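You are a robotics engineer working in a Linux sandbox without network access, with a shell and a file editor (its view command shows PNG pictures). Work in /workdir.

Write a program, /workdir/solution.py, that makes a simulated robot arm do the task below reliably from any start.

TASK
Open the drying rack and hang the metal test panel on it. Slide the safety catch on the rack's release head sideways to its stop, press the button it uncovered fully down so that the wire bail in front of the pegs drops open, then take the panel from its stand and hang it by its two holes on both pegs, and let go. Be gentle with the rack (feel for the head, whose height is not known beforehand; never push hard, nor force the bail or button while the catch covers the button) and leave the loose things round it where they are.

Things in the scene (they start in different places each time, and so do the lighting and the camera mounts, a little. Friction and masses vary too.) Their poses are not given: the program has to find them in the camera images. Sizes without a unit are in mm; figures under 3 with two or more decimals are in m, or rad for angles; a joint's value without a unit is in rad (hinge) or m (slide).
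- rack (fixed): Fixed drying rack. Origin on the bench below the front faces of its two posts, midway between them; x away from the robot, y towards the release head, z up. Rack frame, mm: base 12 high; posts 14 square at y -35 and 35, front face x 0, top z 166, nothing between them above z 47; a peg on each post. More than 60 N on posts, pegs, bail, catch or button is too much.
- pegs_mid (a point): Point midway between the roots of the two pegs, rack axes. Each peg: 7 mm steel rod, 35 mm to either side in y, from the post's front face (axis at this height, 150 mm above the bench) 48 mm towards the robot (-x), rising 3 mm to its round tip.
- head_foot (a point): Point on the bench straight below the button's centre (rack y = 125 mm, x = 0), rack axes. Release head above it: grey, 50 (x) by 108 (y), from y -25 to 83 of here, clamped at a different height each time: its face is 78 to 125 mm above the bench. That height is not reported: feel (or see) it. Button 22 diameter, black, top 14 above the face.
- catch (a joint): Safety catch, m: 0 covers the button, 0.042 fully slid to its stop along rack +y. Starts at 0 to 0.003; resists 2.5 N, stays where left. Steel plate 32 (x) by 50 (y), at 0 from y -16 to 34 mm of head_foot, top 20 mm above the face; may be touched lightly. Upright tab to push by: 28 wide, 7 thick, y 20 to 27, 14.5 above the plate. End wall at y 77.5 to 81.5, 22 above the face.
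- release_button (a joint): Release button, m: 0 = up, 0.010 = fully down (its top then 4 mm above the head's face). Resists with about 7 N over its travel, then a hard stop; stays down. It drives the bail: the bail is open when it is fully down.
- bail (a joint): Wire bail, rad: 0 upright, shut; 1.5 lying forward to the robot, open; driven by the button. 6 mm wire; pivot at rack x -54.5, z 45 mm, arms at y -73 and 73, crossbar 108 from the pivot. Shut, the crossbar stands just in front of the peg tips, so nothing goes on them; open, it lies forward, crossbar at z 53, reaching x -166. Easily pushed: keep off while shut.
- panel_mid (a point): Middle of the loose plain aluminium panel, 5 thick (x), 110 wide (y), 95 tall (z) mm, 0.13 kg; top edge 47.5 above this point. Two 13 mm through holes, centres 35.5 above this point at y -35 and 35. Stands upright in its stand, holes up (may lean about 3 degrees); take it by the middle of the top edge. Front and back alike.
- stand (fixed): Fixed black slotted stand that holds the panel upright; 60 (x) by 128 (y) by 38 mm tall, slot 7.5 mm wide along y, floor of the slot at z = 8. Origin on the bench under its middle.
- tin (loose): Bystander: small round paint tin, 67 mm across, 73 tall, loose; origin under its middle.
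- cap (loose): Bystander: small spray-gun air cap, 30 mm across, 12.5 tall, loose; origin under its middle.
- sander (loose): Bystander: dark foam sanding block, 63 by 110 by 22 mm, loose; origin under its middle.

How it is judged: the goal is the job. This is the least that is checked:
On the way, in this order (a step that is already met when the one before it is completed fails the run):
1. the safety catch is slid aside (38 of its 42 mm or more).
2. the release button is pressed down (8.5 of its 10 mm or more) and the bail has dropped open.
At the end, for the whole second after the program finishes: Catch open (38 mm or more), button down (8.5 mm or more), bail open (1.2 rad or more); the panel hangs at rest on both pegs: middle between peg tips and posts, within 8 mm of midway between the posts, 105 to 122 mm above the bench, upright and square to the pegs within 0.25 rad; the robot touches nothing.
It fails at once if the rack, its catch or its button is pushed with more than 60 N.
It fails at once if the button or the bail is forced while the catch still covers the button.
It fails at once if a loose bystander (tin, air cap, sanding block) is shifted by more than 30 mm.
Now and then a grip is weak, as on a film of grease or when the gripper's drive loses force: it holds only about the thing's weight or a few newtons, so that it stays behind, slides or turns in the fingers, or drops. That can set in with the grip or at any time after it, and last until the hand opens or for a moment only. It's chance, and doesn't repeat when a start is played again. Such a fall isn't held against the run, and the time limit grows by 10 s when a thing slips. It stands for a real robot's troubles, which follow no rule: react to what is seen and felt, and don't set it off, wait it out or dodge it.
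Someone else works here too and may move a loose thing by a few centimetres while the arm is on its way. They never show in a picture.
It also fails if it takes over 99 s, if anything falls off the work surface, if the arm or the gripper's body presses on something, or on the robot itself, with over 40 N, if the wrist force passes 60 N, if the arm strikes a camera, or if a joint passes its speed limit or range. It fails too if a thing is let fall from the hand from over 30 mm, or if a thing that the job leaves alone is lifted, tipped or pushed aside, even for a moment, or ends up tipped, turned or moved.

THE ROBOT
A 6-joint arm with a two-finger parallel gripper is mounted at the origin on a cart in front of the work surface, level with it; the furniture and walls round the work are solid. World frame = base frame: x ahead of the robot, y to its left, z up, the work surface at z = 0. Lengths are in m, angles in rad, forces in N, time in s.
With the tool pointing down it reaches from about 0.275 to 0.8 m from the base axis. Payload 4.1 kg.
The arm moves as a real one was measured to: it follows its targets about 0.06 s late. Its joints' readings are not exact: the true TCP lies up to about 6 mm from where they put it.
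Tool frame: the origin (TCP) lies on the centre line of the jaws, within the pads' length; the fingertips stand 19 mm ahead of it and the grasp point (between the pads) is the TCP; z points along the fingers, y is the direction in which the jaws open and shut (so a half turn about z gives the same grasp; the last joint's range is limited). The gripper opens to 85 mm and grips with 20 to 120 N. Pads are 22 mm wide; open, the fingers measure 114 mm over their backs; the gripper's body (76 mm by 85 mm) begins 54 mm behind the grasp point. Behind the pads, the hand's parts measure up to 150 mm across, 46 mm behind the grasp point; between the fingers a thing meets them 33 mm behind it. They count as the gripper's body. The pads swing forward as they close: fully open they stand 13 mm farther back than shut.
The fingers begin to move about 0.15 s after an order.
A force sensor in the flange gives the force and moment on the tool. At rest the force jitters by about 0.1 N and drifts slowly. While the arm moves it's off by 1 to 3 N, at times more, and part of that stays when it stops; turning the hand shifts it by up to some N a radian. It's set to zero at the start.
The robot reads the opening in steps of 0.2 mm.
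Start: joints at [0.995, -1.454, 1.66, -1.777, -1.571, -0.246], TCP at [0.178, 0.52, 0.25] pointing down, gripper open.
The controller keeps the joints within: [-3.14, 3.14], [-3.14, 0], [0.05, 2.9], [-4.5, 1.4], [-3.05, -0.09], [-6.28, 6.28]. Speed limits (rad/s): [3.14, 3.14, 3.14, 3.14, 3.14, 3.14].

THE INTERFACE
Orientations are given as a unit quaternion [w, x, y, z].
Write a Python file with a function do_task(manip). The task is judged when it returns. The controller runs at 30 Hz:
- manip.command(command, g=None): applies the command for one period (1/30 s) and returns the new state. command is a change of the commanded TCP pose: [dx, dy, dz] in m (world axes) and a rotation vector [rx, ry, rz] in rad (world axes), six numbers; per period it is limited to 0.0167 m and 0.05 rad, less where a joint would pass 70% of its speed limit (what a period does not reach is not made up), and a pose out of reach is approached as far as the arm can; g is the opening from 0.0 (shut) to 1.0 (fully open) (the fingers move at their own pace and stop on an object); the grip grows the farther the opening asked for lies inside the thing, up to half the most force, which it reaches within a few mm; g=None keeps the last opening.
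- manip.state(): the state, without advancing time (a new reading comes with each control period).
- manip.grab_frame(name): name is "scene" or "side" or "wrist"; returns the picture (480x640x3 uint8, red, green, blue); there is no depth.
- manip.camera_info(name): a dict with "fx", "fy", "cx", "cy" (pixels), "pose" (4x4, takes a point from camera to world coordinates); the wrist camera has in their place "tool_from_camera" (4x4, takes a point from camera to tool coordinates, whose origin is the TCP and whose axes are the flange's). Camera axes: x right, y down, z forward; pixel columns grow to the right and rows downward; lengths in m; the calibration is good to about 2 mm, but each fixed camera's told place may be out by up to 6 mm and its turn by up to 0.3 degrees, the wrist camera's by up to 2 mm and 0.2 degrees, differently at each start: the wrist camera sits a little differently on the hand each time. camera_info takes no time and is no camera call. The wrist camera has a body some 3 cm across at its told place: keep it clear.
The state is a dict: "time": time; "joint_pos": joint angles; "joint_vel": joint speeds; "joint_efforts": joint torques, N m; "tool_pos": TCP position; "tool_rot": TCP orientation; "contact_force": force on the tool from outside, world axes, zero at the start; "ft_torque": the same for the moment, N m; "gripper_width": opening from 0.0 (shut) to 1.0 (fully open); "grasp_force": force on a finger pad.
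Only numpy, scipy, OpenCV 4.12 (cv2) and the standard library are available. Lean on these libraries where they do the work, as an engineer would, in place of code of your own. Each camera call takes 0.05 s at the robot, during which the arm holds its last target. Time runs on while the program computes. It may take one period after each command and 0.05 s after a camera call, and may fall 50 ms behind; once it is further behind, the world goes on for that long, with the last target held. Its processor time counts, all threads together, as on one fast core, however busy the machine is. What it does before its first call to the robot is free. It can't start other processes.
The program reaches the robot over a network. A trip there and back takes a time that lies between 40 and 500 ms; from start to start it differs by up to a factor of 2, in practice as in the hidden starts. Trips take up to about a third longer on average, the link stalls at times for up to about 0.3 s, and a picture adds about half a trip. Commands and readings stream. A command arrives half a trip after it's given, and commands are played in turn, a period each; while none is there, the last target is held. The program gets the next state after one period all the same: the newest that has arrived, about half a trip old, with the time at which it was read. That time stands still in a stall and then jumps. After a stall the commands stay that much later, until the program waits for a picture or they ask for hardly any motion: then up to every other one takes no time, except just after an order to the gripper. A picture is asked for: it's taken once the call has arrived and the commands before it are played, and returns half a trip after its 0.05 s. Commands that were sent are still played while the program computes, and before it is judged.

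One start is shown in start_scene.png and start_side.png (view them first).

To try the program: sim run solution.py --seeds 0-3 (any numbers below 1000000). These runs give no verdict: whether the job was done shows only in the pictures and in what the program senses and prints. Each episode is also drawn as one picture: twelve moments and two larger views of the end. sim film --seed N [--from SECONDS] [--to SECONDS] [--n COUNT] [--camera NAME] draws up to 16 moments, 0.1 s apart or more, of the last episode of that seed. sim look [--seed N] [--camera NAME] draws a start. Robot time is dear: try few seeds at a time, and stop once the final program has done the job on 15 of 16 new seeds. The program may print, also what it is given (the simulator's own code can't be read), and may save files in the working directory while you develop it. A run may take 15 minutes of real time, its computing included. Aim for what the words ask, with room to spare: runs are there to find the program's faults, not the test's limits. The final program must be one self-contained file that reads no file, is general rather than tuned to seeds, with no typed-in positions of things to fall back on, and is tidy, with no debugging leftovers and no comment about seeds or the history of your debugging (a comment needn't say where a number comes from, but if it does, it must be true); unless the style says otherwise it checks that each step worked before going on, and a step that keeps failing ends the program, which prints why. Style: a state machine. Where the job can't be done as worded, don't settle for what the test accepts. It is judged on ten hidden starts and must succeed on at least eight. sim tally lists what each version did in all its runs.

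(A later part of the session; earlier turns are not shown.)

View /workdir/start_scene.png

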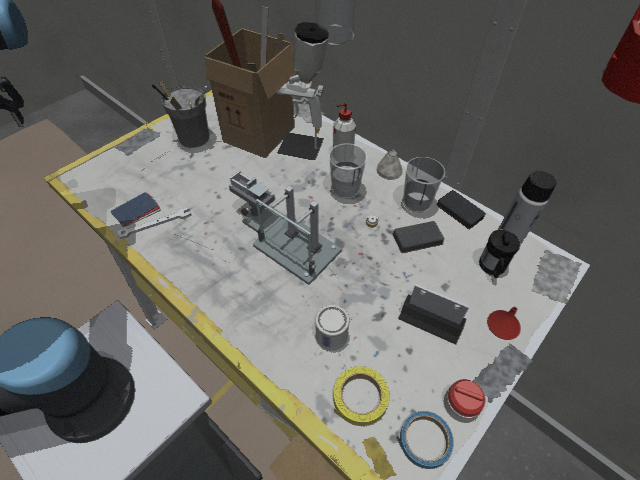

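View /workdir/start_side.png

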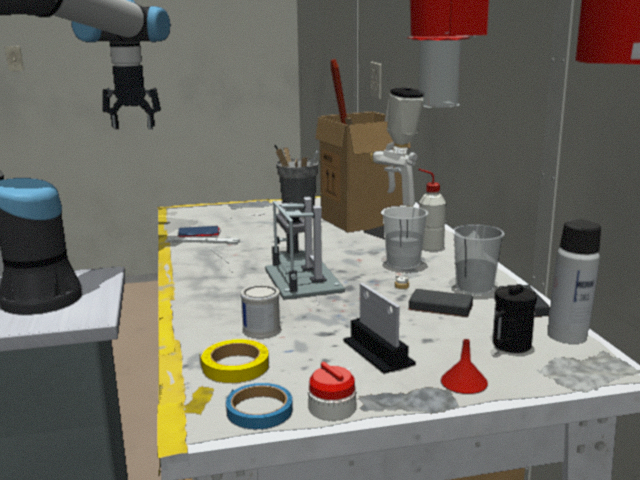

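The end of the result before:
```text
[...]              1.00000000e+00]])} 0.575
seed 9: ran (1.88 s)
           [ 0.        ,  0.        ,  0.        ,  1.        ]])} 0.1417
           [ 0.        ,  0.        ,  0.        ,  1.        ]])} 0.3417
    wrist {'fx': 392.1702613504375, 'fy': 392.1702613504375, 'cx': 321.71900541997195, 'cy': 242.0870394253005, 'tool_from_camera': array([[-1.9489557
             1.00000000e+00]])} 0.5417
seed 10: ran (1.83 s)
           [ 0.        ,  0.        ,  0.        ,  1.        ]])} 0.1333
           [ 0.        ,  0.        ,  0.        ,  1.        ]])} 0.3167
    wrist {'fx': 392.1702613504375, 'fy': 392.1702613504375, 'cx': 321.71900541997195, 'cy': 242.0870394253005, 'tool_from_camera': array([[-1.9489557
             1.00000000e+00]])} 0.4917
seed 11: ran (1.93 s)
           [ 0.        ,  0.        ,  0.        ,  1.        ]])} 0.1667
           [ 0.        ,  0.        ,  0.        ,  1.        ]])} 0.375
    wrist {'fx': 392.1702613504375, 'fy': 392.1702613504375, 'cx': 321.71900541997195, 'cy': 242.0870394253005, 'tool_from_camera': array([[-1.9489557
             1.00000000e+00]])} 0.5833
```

```bash
cd /workdir; cat > vis.py <<'E'
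import cv2
import numpy as np
from scipy.spatial.transform import Rotation

cv2.setNumThreads(1)
MM = 1e-3


# ---------------------------------------------------------------- geometry

def pose(position=(0, 0, 0), rotvec=(0, 0, 0)):
    T = np.eye(4)
    T[:3, :3] = cv2.Rodrigues(np.array(rotvec, float))[0]
    T[:3, 3] = position
    return T


def apply(T, points):
    return np.asarray(points) @ T[:3, :3].T + T[:3, 3]


def yaw_of(T):
    return np.arctan2(T[1, 0], T[0, 0])


def nudge(T, q):
    """T moved by q = (x, y, z, rx, ry, rz) in its own frame."""
    return T @ pose(q[:3], q[3:6])


# ---------------------------------------------------------------- shapes (given in mm)

class Box:
    """Box along the axes. Shows all its edges, only those of its top, or none (it then only hides)."""

    def __init__(self, x, y, z, show="all"):
        self.lo, self.hi = np.array([x, y, z], float).T * MM
        self.show = show

    def edges(self, eye):
        ends = (self.lo, self.hi)
        facing = (eye < self.lo, eye > self.hi)
        for k in range(3):
            i, j = (k + 1) % 3, (k + 2) % 3
            for si in (0, 1):
                for sj in (0, 1):
                    a = self.lo.copy()
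                    a[i], a[j] = ends[si][i], ends[sj][j]
                    b = a.copy()
                    b[k] = self.hi[k]
                    wanted = self.show == "all" or (self.show == "top" and a[2] == self.hi[2])
                    if wanted and (facing[si][i] or facing[sj][j]):
                        yield a, b

    def hides(self, eye, points):
        ray = eye - points
        ray[np.abs(ray) < 1e-9] = 1e-9
        t0, t1 = (self.lo + 1e-4 - points) / ray, (self.hi - 1e-4 - points) / ray
        enter, leave = np.minimum(t0, t1).max(1), np.maximum(t0, t1).min(1)
        return (enter < leave) & (leave > 0)


class Rod:
    """Round rod from a to b. Shows the two long sides of its outline."""

    def __init__(self, a, b, diameter):
        self.a, self.b, self.radius = np.array(a, float) * MM, np.array(b, float) * MM, diameter / 2 * MM

    def edges(self, eye):
        side = np.cross(self.b - self.a, eye - self.a)
        side *= self.radius / np.linalg.norm(side)
        yield self.a + side, self.b + side
        yield self.a - side, self.b - side

    def hides(self, eye, points):
        ray = eye - points
        ray /= np.linalg.norm(ray, axis=1, keepdims=True)
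        axis, offset = self.b - self.a, points - self.a
        along = ray @ axis
        s = (offset @ axis - (offset * ray).sum(1) * along) / (axis @ axis - along ** 2 + 1e-12)
        gap = np.clip(s, 0, 1)[:, None] * axis - offset
        t = (gap * ray).sum(1)
        return (t > self.radius) & (np.linalg.norm(gap - t[:, None] * ray, axis=1) < self.radius)


def outline(shapes, eye, spacing):
    """Points along the edges that can be seen from eye, and the edges' directions there."""
    points, directions = [], []
    for shape in shapes:
        for a, b in shape.edges(eye):
            length = np.linalg.norm(b - a)
            n = max(2, round(length / spacing))
            points.append(a + (np.arange(n)[:, None] + 0.5) / n * (b - a))
            directions.append(np.tile((b - a) / length, (n, 1)))
    points, directions = np.vstack(points), np.vstack(directions)
    seen = ~np.any([shape.hides(eye, points) for shape in shapes], axis=0)
    return points[seen], directions[seen]


# ---------------------------------------------------------------- pictures

class View:
    """A picture, its edge gradients and the pose of the camera that took it."""

    def __init__(self, image, info, camera, hand_in_view=False):
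        self.image, self.camera = image, camera
        self.focal = np.array([info["fx"], info["fy"]])
        self.centre = np.array([info["cx"], info["cy"]])
        self.grey = cv2.GaussianBlur(cv2.cvtColor(image, cv2.COLOR_RGB2GRAY).astype(np.float32), (0, 0), 0.7)
        level = cv2.blur(self.grey, (7, 7)) + 20
        self.gradient = cv2.merge([cv2.Scharr(self.grey, cv2.CV_32F, *d, scale=1 / 32) / level
                                   for d in ((1, 0), (0, 1))])
        self.usable = np.zeros(self.grey.shape, np.uint8)
        self.usable[3:-3, 3:-3] = 1
        if hand_in_view:
            dark = (self.grey < 50).astype(np.uint8)
            dark[:HAND_TOP_ROW] = 0
            self.usable[cv2.dilate(dark, np.ones((15, 15), np.uint8)) > 0] = 0

    def eye(self, T):
        return apply(np.linalg.inv(T), self.camera[:3, 3])

    def project(self, T, points):
        p = apply(np.linalg.inv(self.camera) @ T, points)
        return p[..., :2] / np.maximum(p[..., 2:], 0.01) * self.focal + self.centre

    def edge_points(self, T, shapes, spacing):
        """The usable points of the shapes' outline, with their pixels and the edge normals there."""
        points, directions = outline(shapes, self.eye(T), spacing)
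        pixels = self.project(T, points)
        normals = (self.project(T, points + MM * directions) - pixels)[:, ::-1] * (1, -1)
        normals /= np.linalg.norm(normals, axis=1, keepdims=True) + 1e-9
        ok = sample(self.usable, pixels[None], cv2.INTER_NEAREST)[0] > 0
        return points[ok], pixels[ok], normals[ok]

    def strength(self, pixels, normals):
        """Contrast of edges that lie across the normals; edges of other directions count for little."""
        g = sample(self.gradient, pixels)
        across = g[..., 0] * normals[..., 0] + g[..., 1] * normals[..., 1]
        along = g[..., 0] * normals[..., 1] - g[..., 1] * normals[..., 0]
        return np.maximum(np.abs(across) - 1.5 * np.abs(along), 0)


HAND_TOP_ROW = 280


def sample(image, pixels, mode=cv2.INTER_LINEAR):
    return cv2.remap(image, np.ascontiguousarray(pixels, np.float32), None, mode)


EDGE_CONTRAST = 0.02


def find_edges(view, pixels, normals, reach):
    """Distance along each normal to the most likely picture edge, and how much to trust it (0 to 1)."""
    step = 0.5
    offsets = np.arange(-reach - step, reach + 1.5 * step, step)
    s = view.strength(pixels[:, None] + offsets[:, None] * normals[:, None], normals[:, None])
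    left, mid, right = s[:, :-2], s[:, 1:-1], s[:, 2:]
    trust = mid ** 2 / (mid ** 2 + EDGE_CONTRAST ** 2) * ((mid >= left) & (mid > right))
    best = np.argmax(trust * np.exp(-(offsets[1:-1] / reach) ** 2), axis=1)
    pick = np.arange(len(best)), best
    bend = np.minimum(left[pick] - 2 * mid[pick] + right[pick], -1e-9)
    return offsets[best + 1] + step * np.clip((left[pick] - right[pick]) / (2 * bend), -0.5, 0.5), trust[pick]


def fit(views, shapes, T, slack, reaches=(6, 4, 3, 2, 2), spacing=2.5 * MM):
    """Move the shapes from T until their edges lie on those of the pictures.

    slack is the expected error of T (x, y, z, rx, ry, rz in its own frame; 0 holds that axis).
    Returns the pose and the share of the outline that the pictures support.
    """
    slack = np.array(slack, float)
    free = np.flatnonzero(slack)
    q, support = np.zeros(6), 0.0
    outlines = [(v, *v.edge_points(T, shapes, spacing)[::2]) for v in views]
    outlines = [o for o in outlines if len(o[1])]
    if not outlines:
        return T, 0.0
    for reach in reaches:
        now = nudge(T, q)
        moved = [nudge(T, q + 1e-5 * np.eye(6)[k]) for k in free]
        rows = []
        for view, points, normals in outlines:
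            pixels = view.project(now, points)
            slopes = [((view.project(M, points) - pixels) * normals).sum(1) / 1e-5 for M in moved]
            rows.append(np.column_stack([*find_edges(view, pixels, normals, reach), *slopes]))
        rows = np.vstack(rows)
        gap, trust, J = rows[:, 0], rows[:, 1], rows[:, 2:]
        step = np.zeros(len(free))
        for _ in range(4):
            weight = trust / (1 + ((gap - J @ step) / (0.3 * reach)) ** 2)
            step = np.linalg.solve(J.T @ (weight[:, None] * J) + np.diag(slack[free] ** -2),
                                   J.T @ (weight * gap) - q[free] / slack[free] ** 2)
        q[free] += step
        support = np.mean(trust * np.exp(-((gap - J @ step) / 0.9) ** 2))
    return nudge(T, q), support
E
cat > dev.py <<'E'
import pickle,glob,numpy as np,cv2,time
from vis import *
def tool(s):
    q=s['tool_rot'];return pose(s['tool_pos'],Rotation.from_quat([q[1],q[2],q[3],q[0]]).as_rotvec())
def mk(n,im,c,s):
    return View(im,c,tool(s)@c['tool_from_camera'],True) if n=='wrist' else View(im,c,c['pose'])
def draw(v,items,f=2,box=None):
    im=cv2.resize(v.image[...,::-1],None,fx=f,fy=f,interpolation=cv2.INTER_CUBIC);A=[]
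    for (T,sh),col in zip(items,[(0,0,255),(0,255,0),(255,0,0),(0,255,255)]):
        p,px,n=v.edge_points(T,sh,.002);A.append(px)
        for u in px: cv2.circle(im,tuple(np.round(((u+.5)*f-.5)*16).astype(int)),12,col,-1,cv2.LINE_AA,4)
    if box:
        A=np.vstack(A);c=((A.min(0)+A.max(0))/2*f) if len(A) else np.array([320.,240])*f
        im=cv2.getRectSubPix(im,box,tuple(np.round(c).astype(float)))
    return im
def grid(I,n,name='m.png'):
    I=list(I)
    while len(I)%n:I.append(I[0]*0)
    cv2.imwrite(name,np.vstack([np.hstack(I[i:i+n]) for i in range(0,len(I),n)]))
def ps(T): return '%s %s'%((T[:3,3]*1e3).round(1),np.degrees(Rotation.from_matrix(T[:3,:3]).as_euler('xyz')).round(2))
def bp(v,u,w,z):
    T=v.camera;r=T[:3,:3]@np.r_[(np.array([u,w])-v.centre)/v.focal,1];return T[:3,3]+r*(z-T[2,3])/r[2]
def ortho(v,T,z,x,y,f=4):
    X,Y=np.meshgrid(np.arange(*x,1/f),np.arange(*y,1/f),indexing='ij')
    im=sample(v.image[...,::-1].copy(),v.project(T,np.dstack([X,Y,X*0+z])*1e-3),cv2.INTER_CUBIC)
    for a in range(x[0],x[1],10): cv2.line(im,(0,(a-x[0])*f),(8,(a-x[0])*f),(0,0,255));cv2.putText(im,str(a),(10,(a-x[0])*f+4),0,.35,(0,0,255))
    for a in range(y[0],y[1],10): cv2.line(im,((a-y[0])*f,0),((a-y[0])*f,8),(0,0,255));cv2.putText(im,str(a),((a-y[0])*f-8,20),0,.35,(0,0,255))
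    for a in range(x[0],x[1],10):
        for b in range(y[0],y[1],10): im[(a-x[0])*f,(b-y[0])*f]=(0,0,255)
    return im
E
cat > t1.py <<'E'
from dev import *
S,L=pickle.load(open(sorted(glob.glob('data/views*'))[0],'rb'));V=[mk(*s) for s in S]
a=bp(V[7],328,45,.166);b=bp(V[7],475,75,.166);print(a,b,np.linalg.norm(a-b))
d=a-b;yaw=np.arctan2(d[1],d[0])-np.pi/2
T=pose([*(a+b)[:2]/2,0],[0,0,yaw])@pose([-.007,0,0])
sh=[s for y in(-35,35) for s in(Box((0,14),(y-7,y+7),(16,166)),Rod((-4,y,150.25),(-44,y,152.8),7))]+[Rod((-54.5,-73,153),(-54.5,73,153),6)]+[Rod((-54.5,y,55),(-54.5,y,150),6) for y in(-73,73)]
idx=[3,5,6,7,8,10]
T,s=fit([V[i] for i in idx],sh,T,[.01,.01,.005,0,0,.05],(10,8,6,4,3,2,2));print(ps(T),s)
Ts={}
for i in idx+[0,1]:
    Ts[i],s=fit([V[i]],sh,T,[.01,.01,.005,0,0,.05]);print(i,ps(Ts[i]),s)
grid([draw(V[i],[(Ts[i],sh)],2,(640,640)) for i in idx],3)
grid([ortho(V[i],Ts[i],12,(-90,60),(-110,190),3) for i in(3,7,10,0)],2,'m2.png')
pickle.dump(T,open('T0.pk','wb'))
E
python3 t1.py
```

View /workdir/m.png

View /workdir/m2.png

```text
[ 0.55660824 -0.02409096  0.166     ] [ 0.54371504 -0.09321225  0.166     ] 0.07031350066192821
[543.8 -59.4   2.1] [  0.     0.   -10.18] 0.23507452808138543
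3 [543.1 -61.4  -1.9] [  0.    0.  -10.1] 0.3971061619410907
5 [543.3 -59.7   0.6] [ 0.    0.   -9.76] 0.36450457836040007
6 [544.5 -60.9  -1.4] [  0.     0.   -10.44] 0.4729803781197368
7 [544.  -57.6   1.8] [  0.     0.   -10.07] 0.3462427927939374
8 [546.1 -58.3   3. ] [  0.     0.   -10.12] 0.29038250692308065
10 [546.2 -59.7   2.5] [ 0.    0.   -9.96] 0.4261200858724966
0 [545.  -61.3   1.5] [  0.    0.  -11.1] 0.44877292033162225
1 [544.7 -55.2  -1.4] [  0.     0.   -11.04] 0.5588213106173212
```

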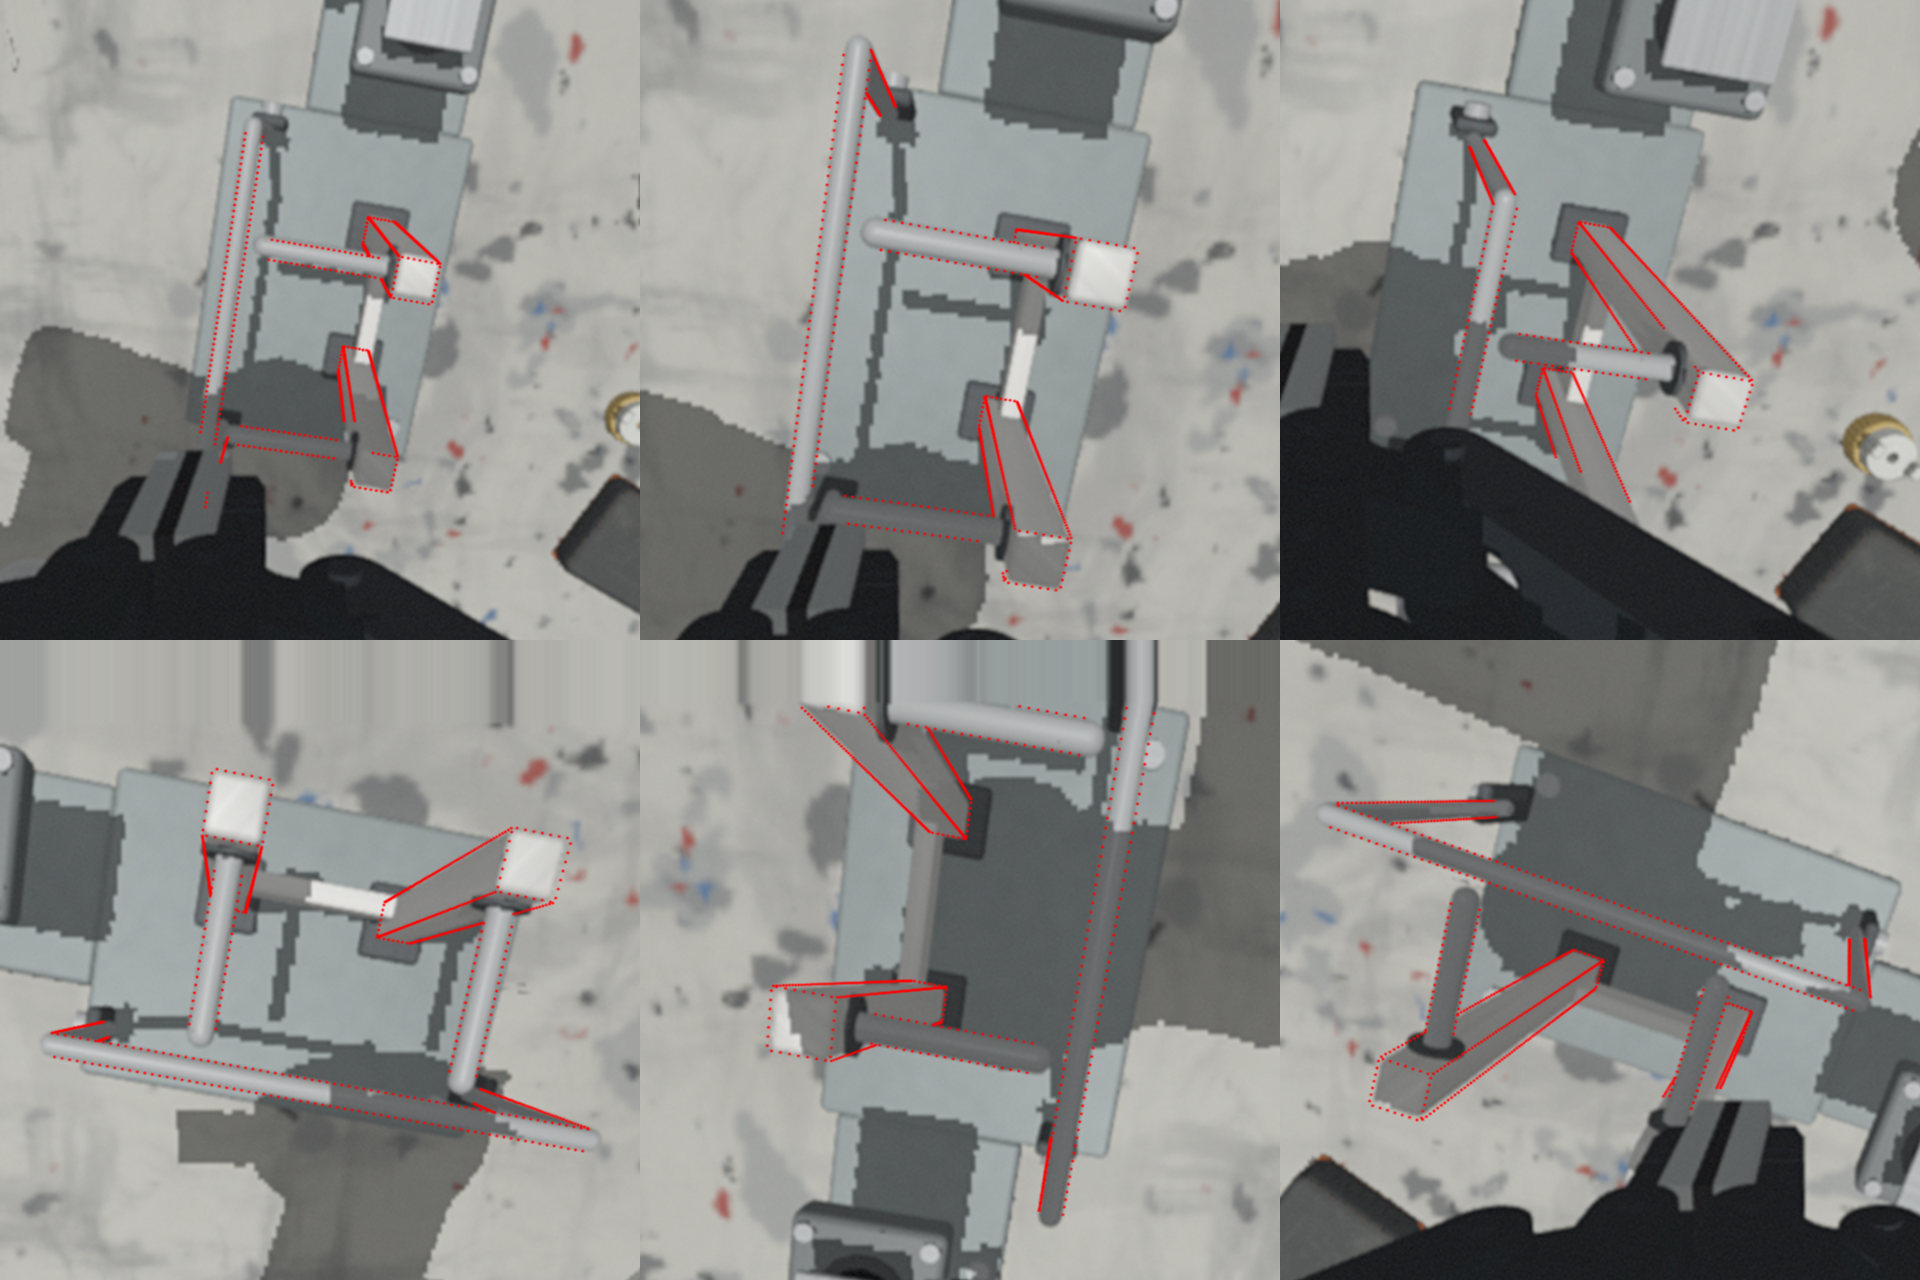

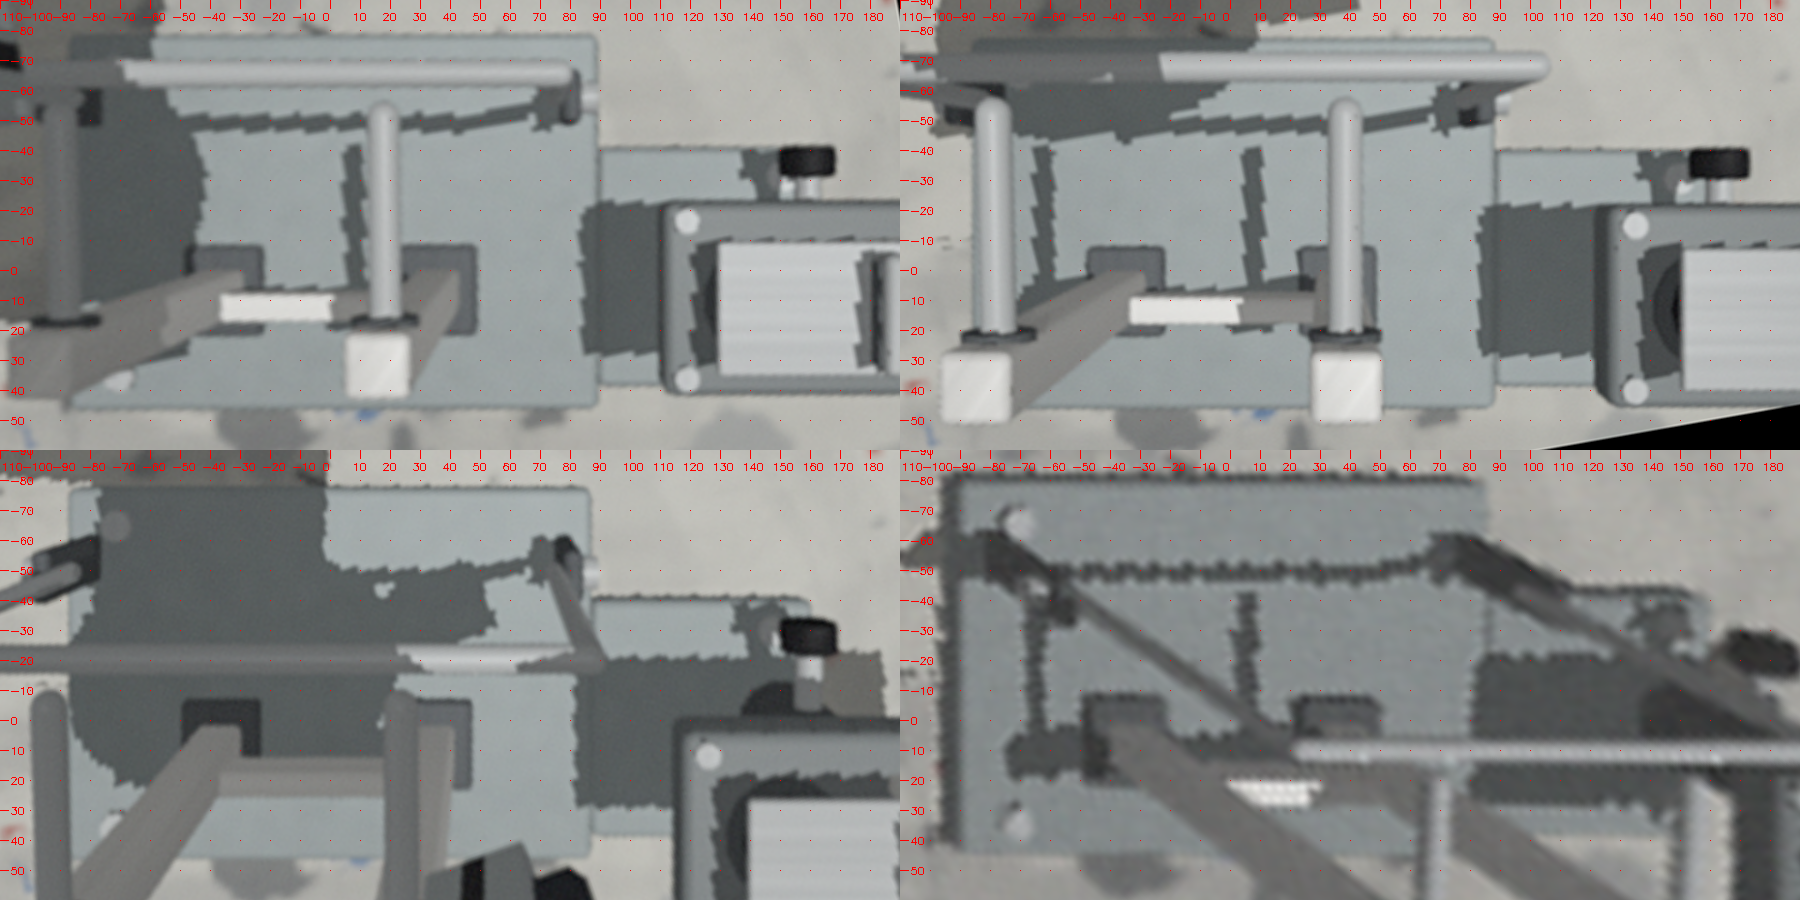

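```bash
cd /workdir; cat > t2.py <<'E'
from dev import *
from scipy.optimize import least_squares
S,L=pickle.load(open(sorted(glob.glob('data/views*'))[0],'rb'));V=[mk(*s) for s in S]
idx=list(range(2,15));sift=cv2.SIFT_create(contrastThreshold=0.012)
F={i:sift.detectAndCompute(cv2.cvtColor(V[i].image,cv2.COLOR_RGB2GRAY),V[i].usable) for i in idx}
M=[]
for i in idx:
  for j in idx:
    if j<=i: continue
    m=[a for a,b in cv2.BFMatcher().knnMatch(F[i][1],F[j][1],k=2) if a.distance<.7*b.distance]
    P=[(F[i][0][a.queryIdx].pt,F[j][0][a.trainIdx].pt) for a in m]
    P=[(a,b) for a,b in P if np.linalg.norm(bp(V[i],*a,0)-bp(V[j],*b,0))<.009]
    if len(P)>12:
        P=np.array(P)-.25;H,k=cv2.findHomography(P[:,0],P[:,1],cv2.RANSAC,2.);M.append((i,j,P[k[:,0]>0]))
print([(i,j,len(p)) for i,j,p in M])
c=S[2][2]
def res(x,ps_=1):
    def B(i,p):
        T=nudge(tool(S[i][3]),x[11+6*(i-2):17+6*(i-2)])@nudge(c['tool_from_camera'],x[4:10])
        n=(p-[c['cx']+x[1],c['cy']+x[2]])/(c['fx']*(1+x[0]));n=n*(1+x[3]*(n**2).sum(1,keepdims=True))
        r=np.c_[n,np.ones(len(n))]@T[:3,:3].T;return (T[:3,3]+r*(x[10]-T[2,3])/r[:,2:])[:,:2]
    return np.r_[np.concatenate([(B(i,p[:,0])-B(j,p[:,1])).ravel()/3e-4 for i,j,p in M]),x[11:]/np.tile([.0005]*3+[.001]*3,13),x[4:10]/([.002]*3+[.004]*3),x[1:3]/3]
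r=least_squares(res,np.zeros(11+78),loss='soft_l1',x_scale='jac');x=r.x
print('f',x[0],'c',x[1:3],'k1',x[3],'mount',x[4:7]*1e3,np.degrees(x[7:10]),'z',x[10],'med',np.median(abs(r.fun))*.3)
print(np.c_[x[11:].reshape(-1,6)[:,:3]*1e3,np.degrees(x[11:].reshape(-1,6)[:,3:])].round(2))
print(np.sqrt(np.diag(np.linalg.inv(r.jac.T@r.jac)))[:11])
E
python3 t2.py
```

```text
[(2, 3, 83), (2, 4, 112), (2, 5, 34), (2, 6, 78), (2, 7, 54), (2, 8, 58), (2, 9, 97), (2, 10, 61), (3, 4, 237), (3, 5, 292), (3, 6, 243), (3, 7, 95), (3, 8, 190), (3, 9, 111), (3, 10, 83), (3, 11, 15), (4, 5, 155), (4, 6, 264), (4, 7, 53), (4, 8, 164), (4, 9, 132), (4, 10, 87), (5, 6, 185), (5, 7, 109), (5, 8, 141), (5, 9, 50), (5, 10, 64), (5, 11, 19), (6, 7, 66), (6, 8, 141), (6, 9, 112), (6, 10, 88), (7, 8, 76), (7, 9, 114), (7, 10, 119), (7, 11, 47), (7, 13, 28), (8, 9, 189), (8, 10, 97), (9, 10, 99), (10, 11, 20), (11, 12, 23), (11, 13, 49), (11, 14, 45), (12, 13, 35), (12, 14, 24), (13, 14, 50)]
f 0.36573630399271917 c [ 0.59952847 45.47421452] k1 -0.0006716636656656333 mount [ -4.96348377 -19.152086    -0.36149889] [-5.53995195  0.34025273 -0.18396505] z 0.002029482794065129 med 0.08985758305271596
[[-5.7510e+01  1.8150e+01  2.8000e-01 -1.1000e-01  1.1000e-01  2.0000e-02]
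 [ 1.2250e+01 -1.8000e-01  5.7000e-01 -1.0000e-02 -1.0000e-02 -0.0000e+00]
 [-1.6410e+01 -1.3600e+00 -3.0000e-01 -2.0000e-02 -1.0000e-02  0.0000e+00]
 [ 1.3750e+01  8.0000e-02 -1.9000e-01  0.0000e+00 -2.0000e-02 -0.0000e+00]
 [-8.7600e+00  9.8100e+00 -4.3000e-01 -7.0000e-02  1.0000e-02  0.0000e+00]
 [ 8.5600e+00  1.0000e-01 -8.0000e-02 -4.0000e-02  6.0000e-02  0.0000e+00]
 [ 2.0400e+00  4.0800e+00 -1.8000e-01  3.0000e-02 -4.0000e-02 -1.0000e-02]
 [ 2.6820e+01  5.0600e+00 -2.9000e-01 -0.0000e+00 -7.0000e-02  1.0000e-02]
 [-3.2000e-01 -1.3200e+00  1.0000e-01  1.0000e-02 -2.0000e-02 -0.0000e+00]
 [-8.5660e+01 -3.0000e-02  4.6000e-01  2.0000e-02 -5.0000e-02 -2.0000e-02]
 [-1.1174e+02 -2.4000e-01 -8.0000e-02  1.3000e-01 -5.4000e-01  1.8000e-01]
 [-9.0000e-02 -1.0958e+02 -1.7000e-01 -2.0000e-02  6.0000e-02 -4.0000e-02]
 [ 1.0211e+02 -9.0000e-01  9.9000e-01  1.6000e-01  4.7000e-01 -5.0000e-02]]
[3.71384991e-02 2.27445897e-01 5.44867203e+00 5.53103555e-04
 7.51951420e-04 2.11448954e-03 2.04867320e-03 1.01831815e-02
 1.20790395e-03 3.45226207e-03 2.97293999e-03]
```

```bash
cd /workdir; python3 - <<'E'
s=open('t2.py').read()
s=s.replace("return np.r_[np.concatenate([(B(i,p[:,0])-B(j,p[:,1])).ravel()/3e-4 for i,j,p in M])","return np.r_[np.arcsinh(np.concatenate([(B(i,p[:,0])-B(j,p[:,1])).ravel()/3e-4*(1+x[0])/(1-x[10]/.35) for i,j,p in M]))*.5").replace("loss='soft_l1',","")
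open('t2.py','w').write(s)
E
python3 t2.py | tail -18
```

```text
[(2, 3, 83), (2, 4, 112), (2, 5, 34), (2, 6, 78), (2, 7, 54), (2, 8, 58), (2, 9, 97), (2, 10, 61), (3, 4, 237), (3, 5, 292), (3, 6, 243), (3, 7, 95), (3, 8, 190), (3, 9, 111), (3, 10, 83), (3, 11, 15), (4, 5, 155), (4, 6, 264), (4, 7, 53), (4, 8, 164), (4, 9, 132), (4, 10, 87), (5, 6, 185), (5, 7, 109), (5, 8, 141), (5, 9, 50), (5, 10, 64), (5, 11, 19), (6, 7, 66), (6, 8, 141), (6, 9, 112), (6, 10, 88), (7, 8, 76), (7, 9, 114), (7, 10, 119), (7, 11, 47), (7, 13, 28), (8, 9, 189), (8, 10, 97), (9, 10, 99), (10, 11, 20), (11, 12, 23), (11, 13, 49), (11, 14, 45), (12, 13, 35), (12, 14, 24), (13, 14, 50)]
f -0.0027515425664198685 c [ 0.02993159 -0.65916736] k1 -8.199202860767464e-05 mount [ 0.84823425 -2.9269742   9.93240364] [0.1412138  0.04419027 0.67586408] z -0.005621479984847906 med 0.05774549821977779
[[-0.1  -0.07 -0.05 -0.04  0.05  0.03]
 [-0.02  0.31  0.3  -0.01 -0.02 -0.  ]
 [ 0.   -0.14 -0.14 -0.01 -0.01  0.01]
 [ 0.05  0.03 -0.05 -0.   -0.02 -0.  ]
 [-0.1  -0.15 -0.3  -0.03 -0.    0.01]
 [-0.08 -0.1  -0.06 -0.02  0.04  0.01]
 [-0.02  0.11 -0.02  0.02 -0.02 -0.01]
 [ 0.02  0.11 -0.11  0.   -0.03  0.  ]
 [ 0.01  0.06  0.11  0.01 -0.02  0.  ]
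 [-0.05 -0.13  0.16  0.04  0.03 -0.  ]
 [ 0.14  0.04  0.09  0.02 -0.01  0.05]
 [ 0.14 -0.11  0.25 -0.    0.01 -0.05]
 [ 0.    0.1   0.46  0.03  0.   -0.01]]
[3.94156827e-03 3.04552665e-01 5.11893720e-01 4.95901385e-04
 3.05341976e-04 6.75569751e-04 1.91650432e-03 1.12037464e-03
 3.84777532e-04 8.00041600e-04 2.39588166e-03]
```

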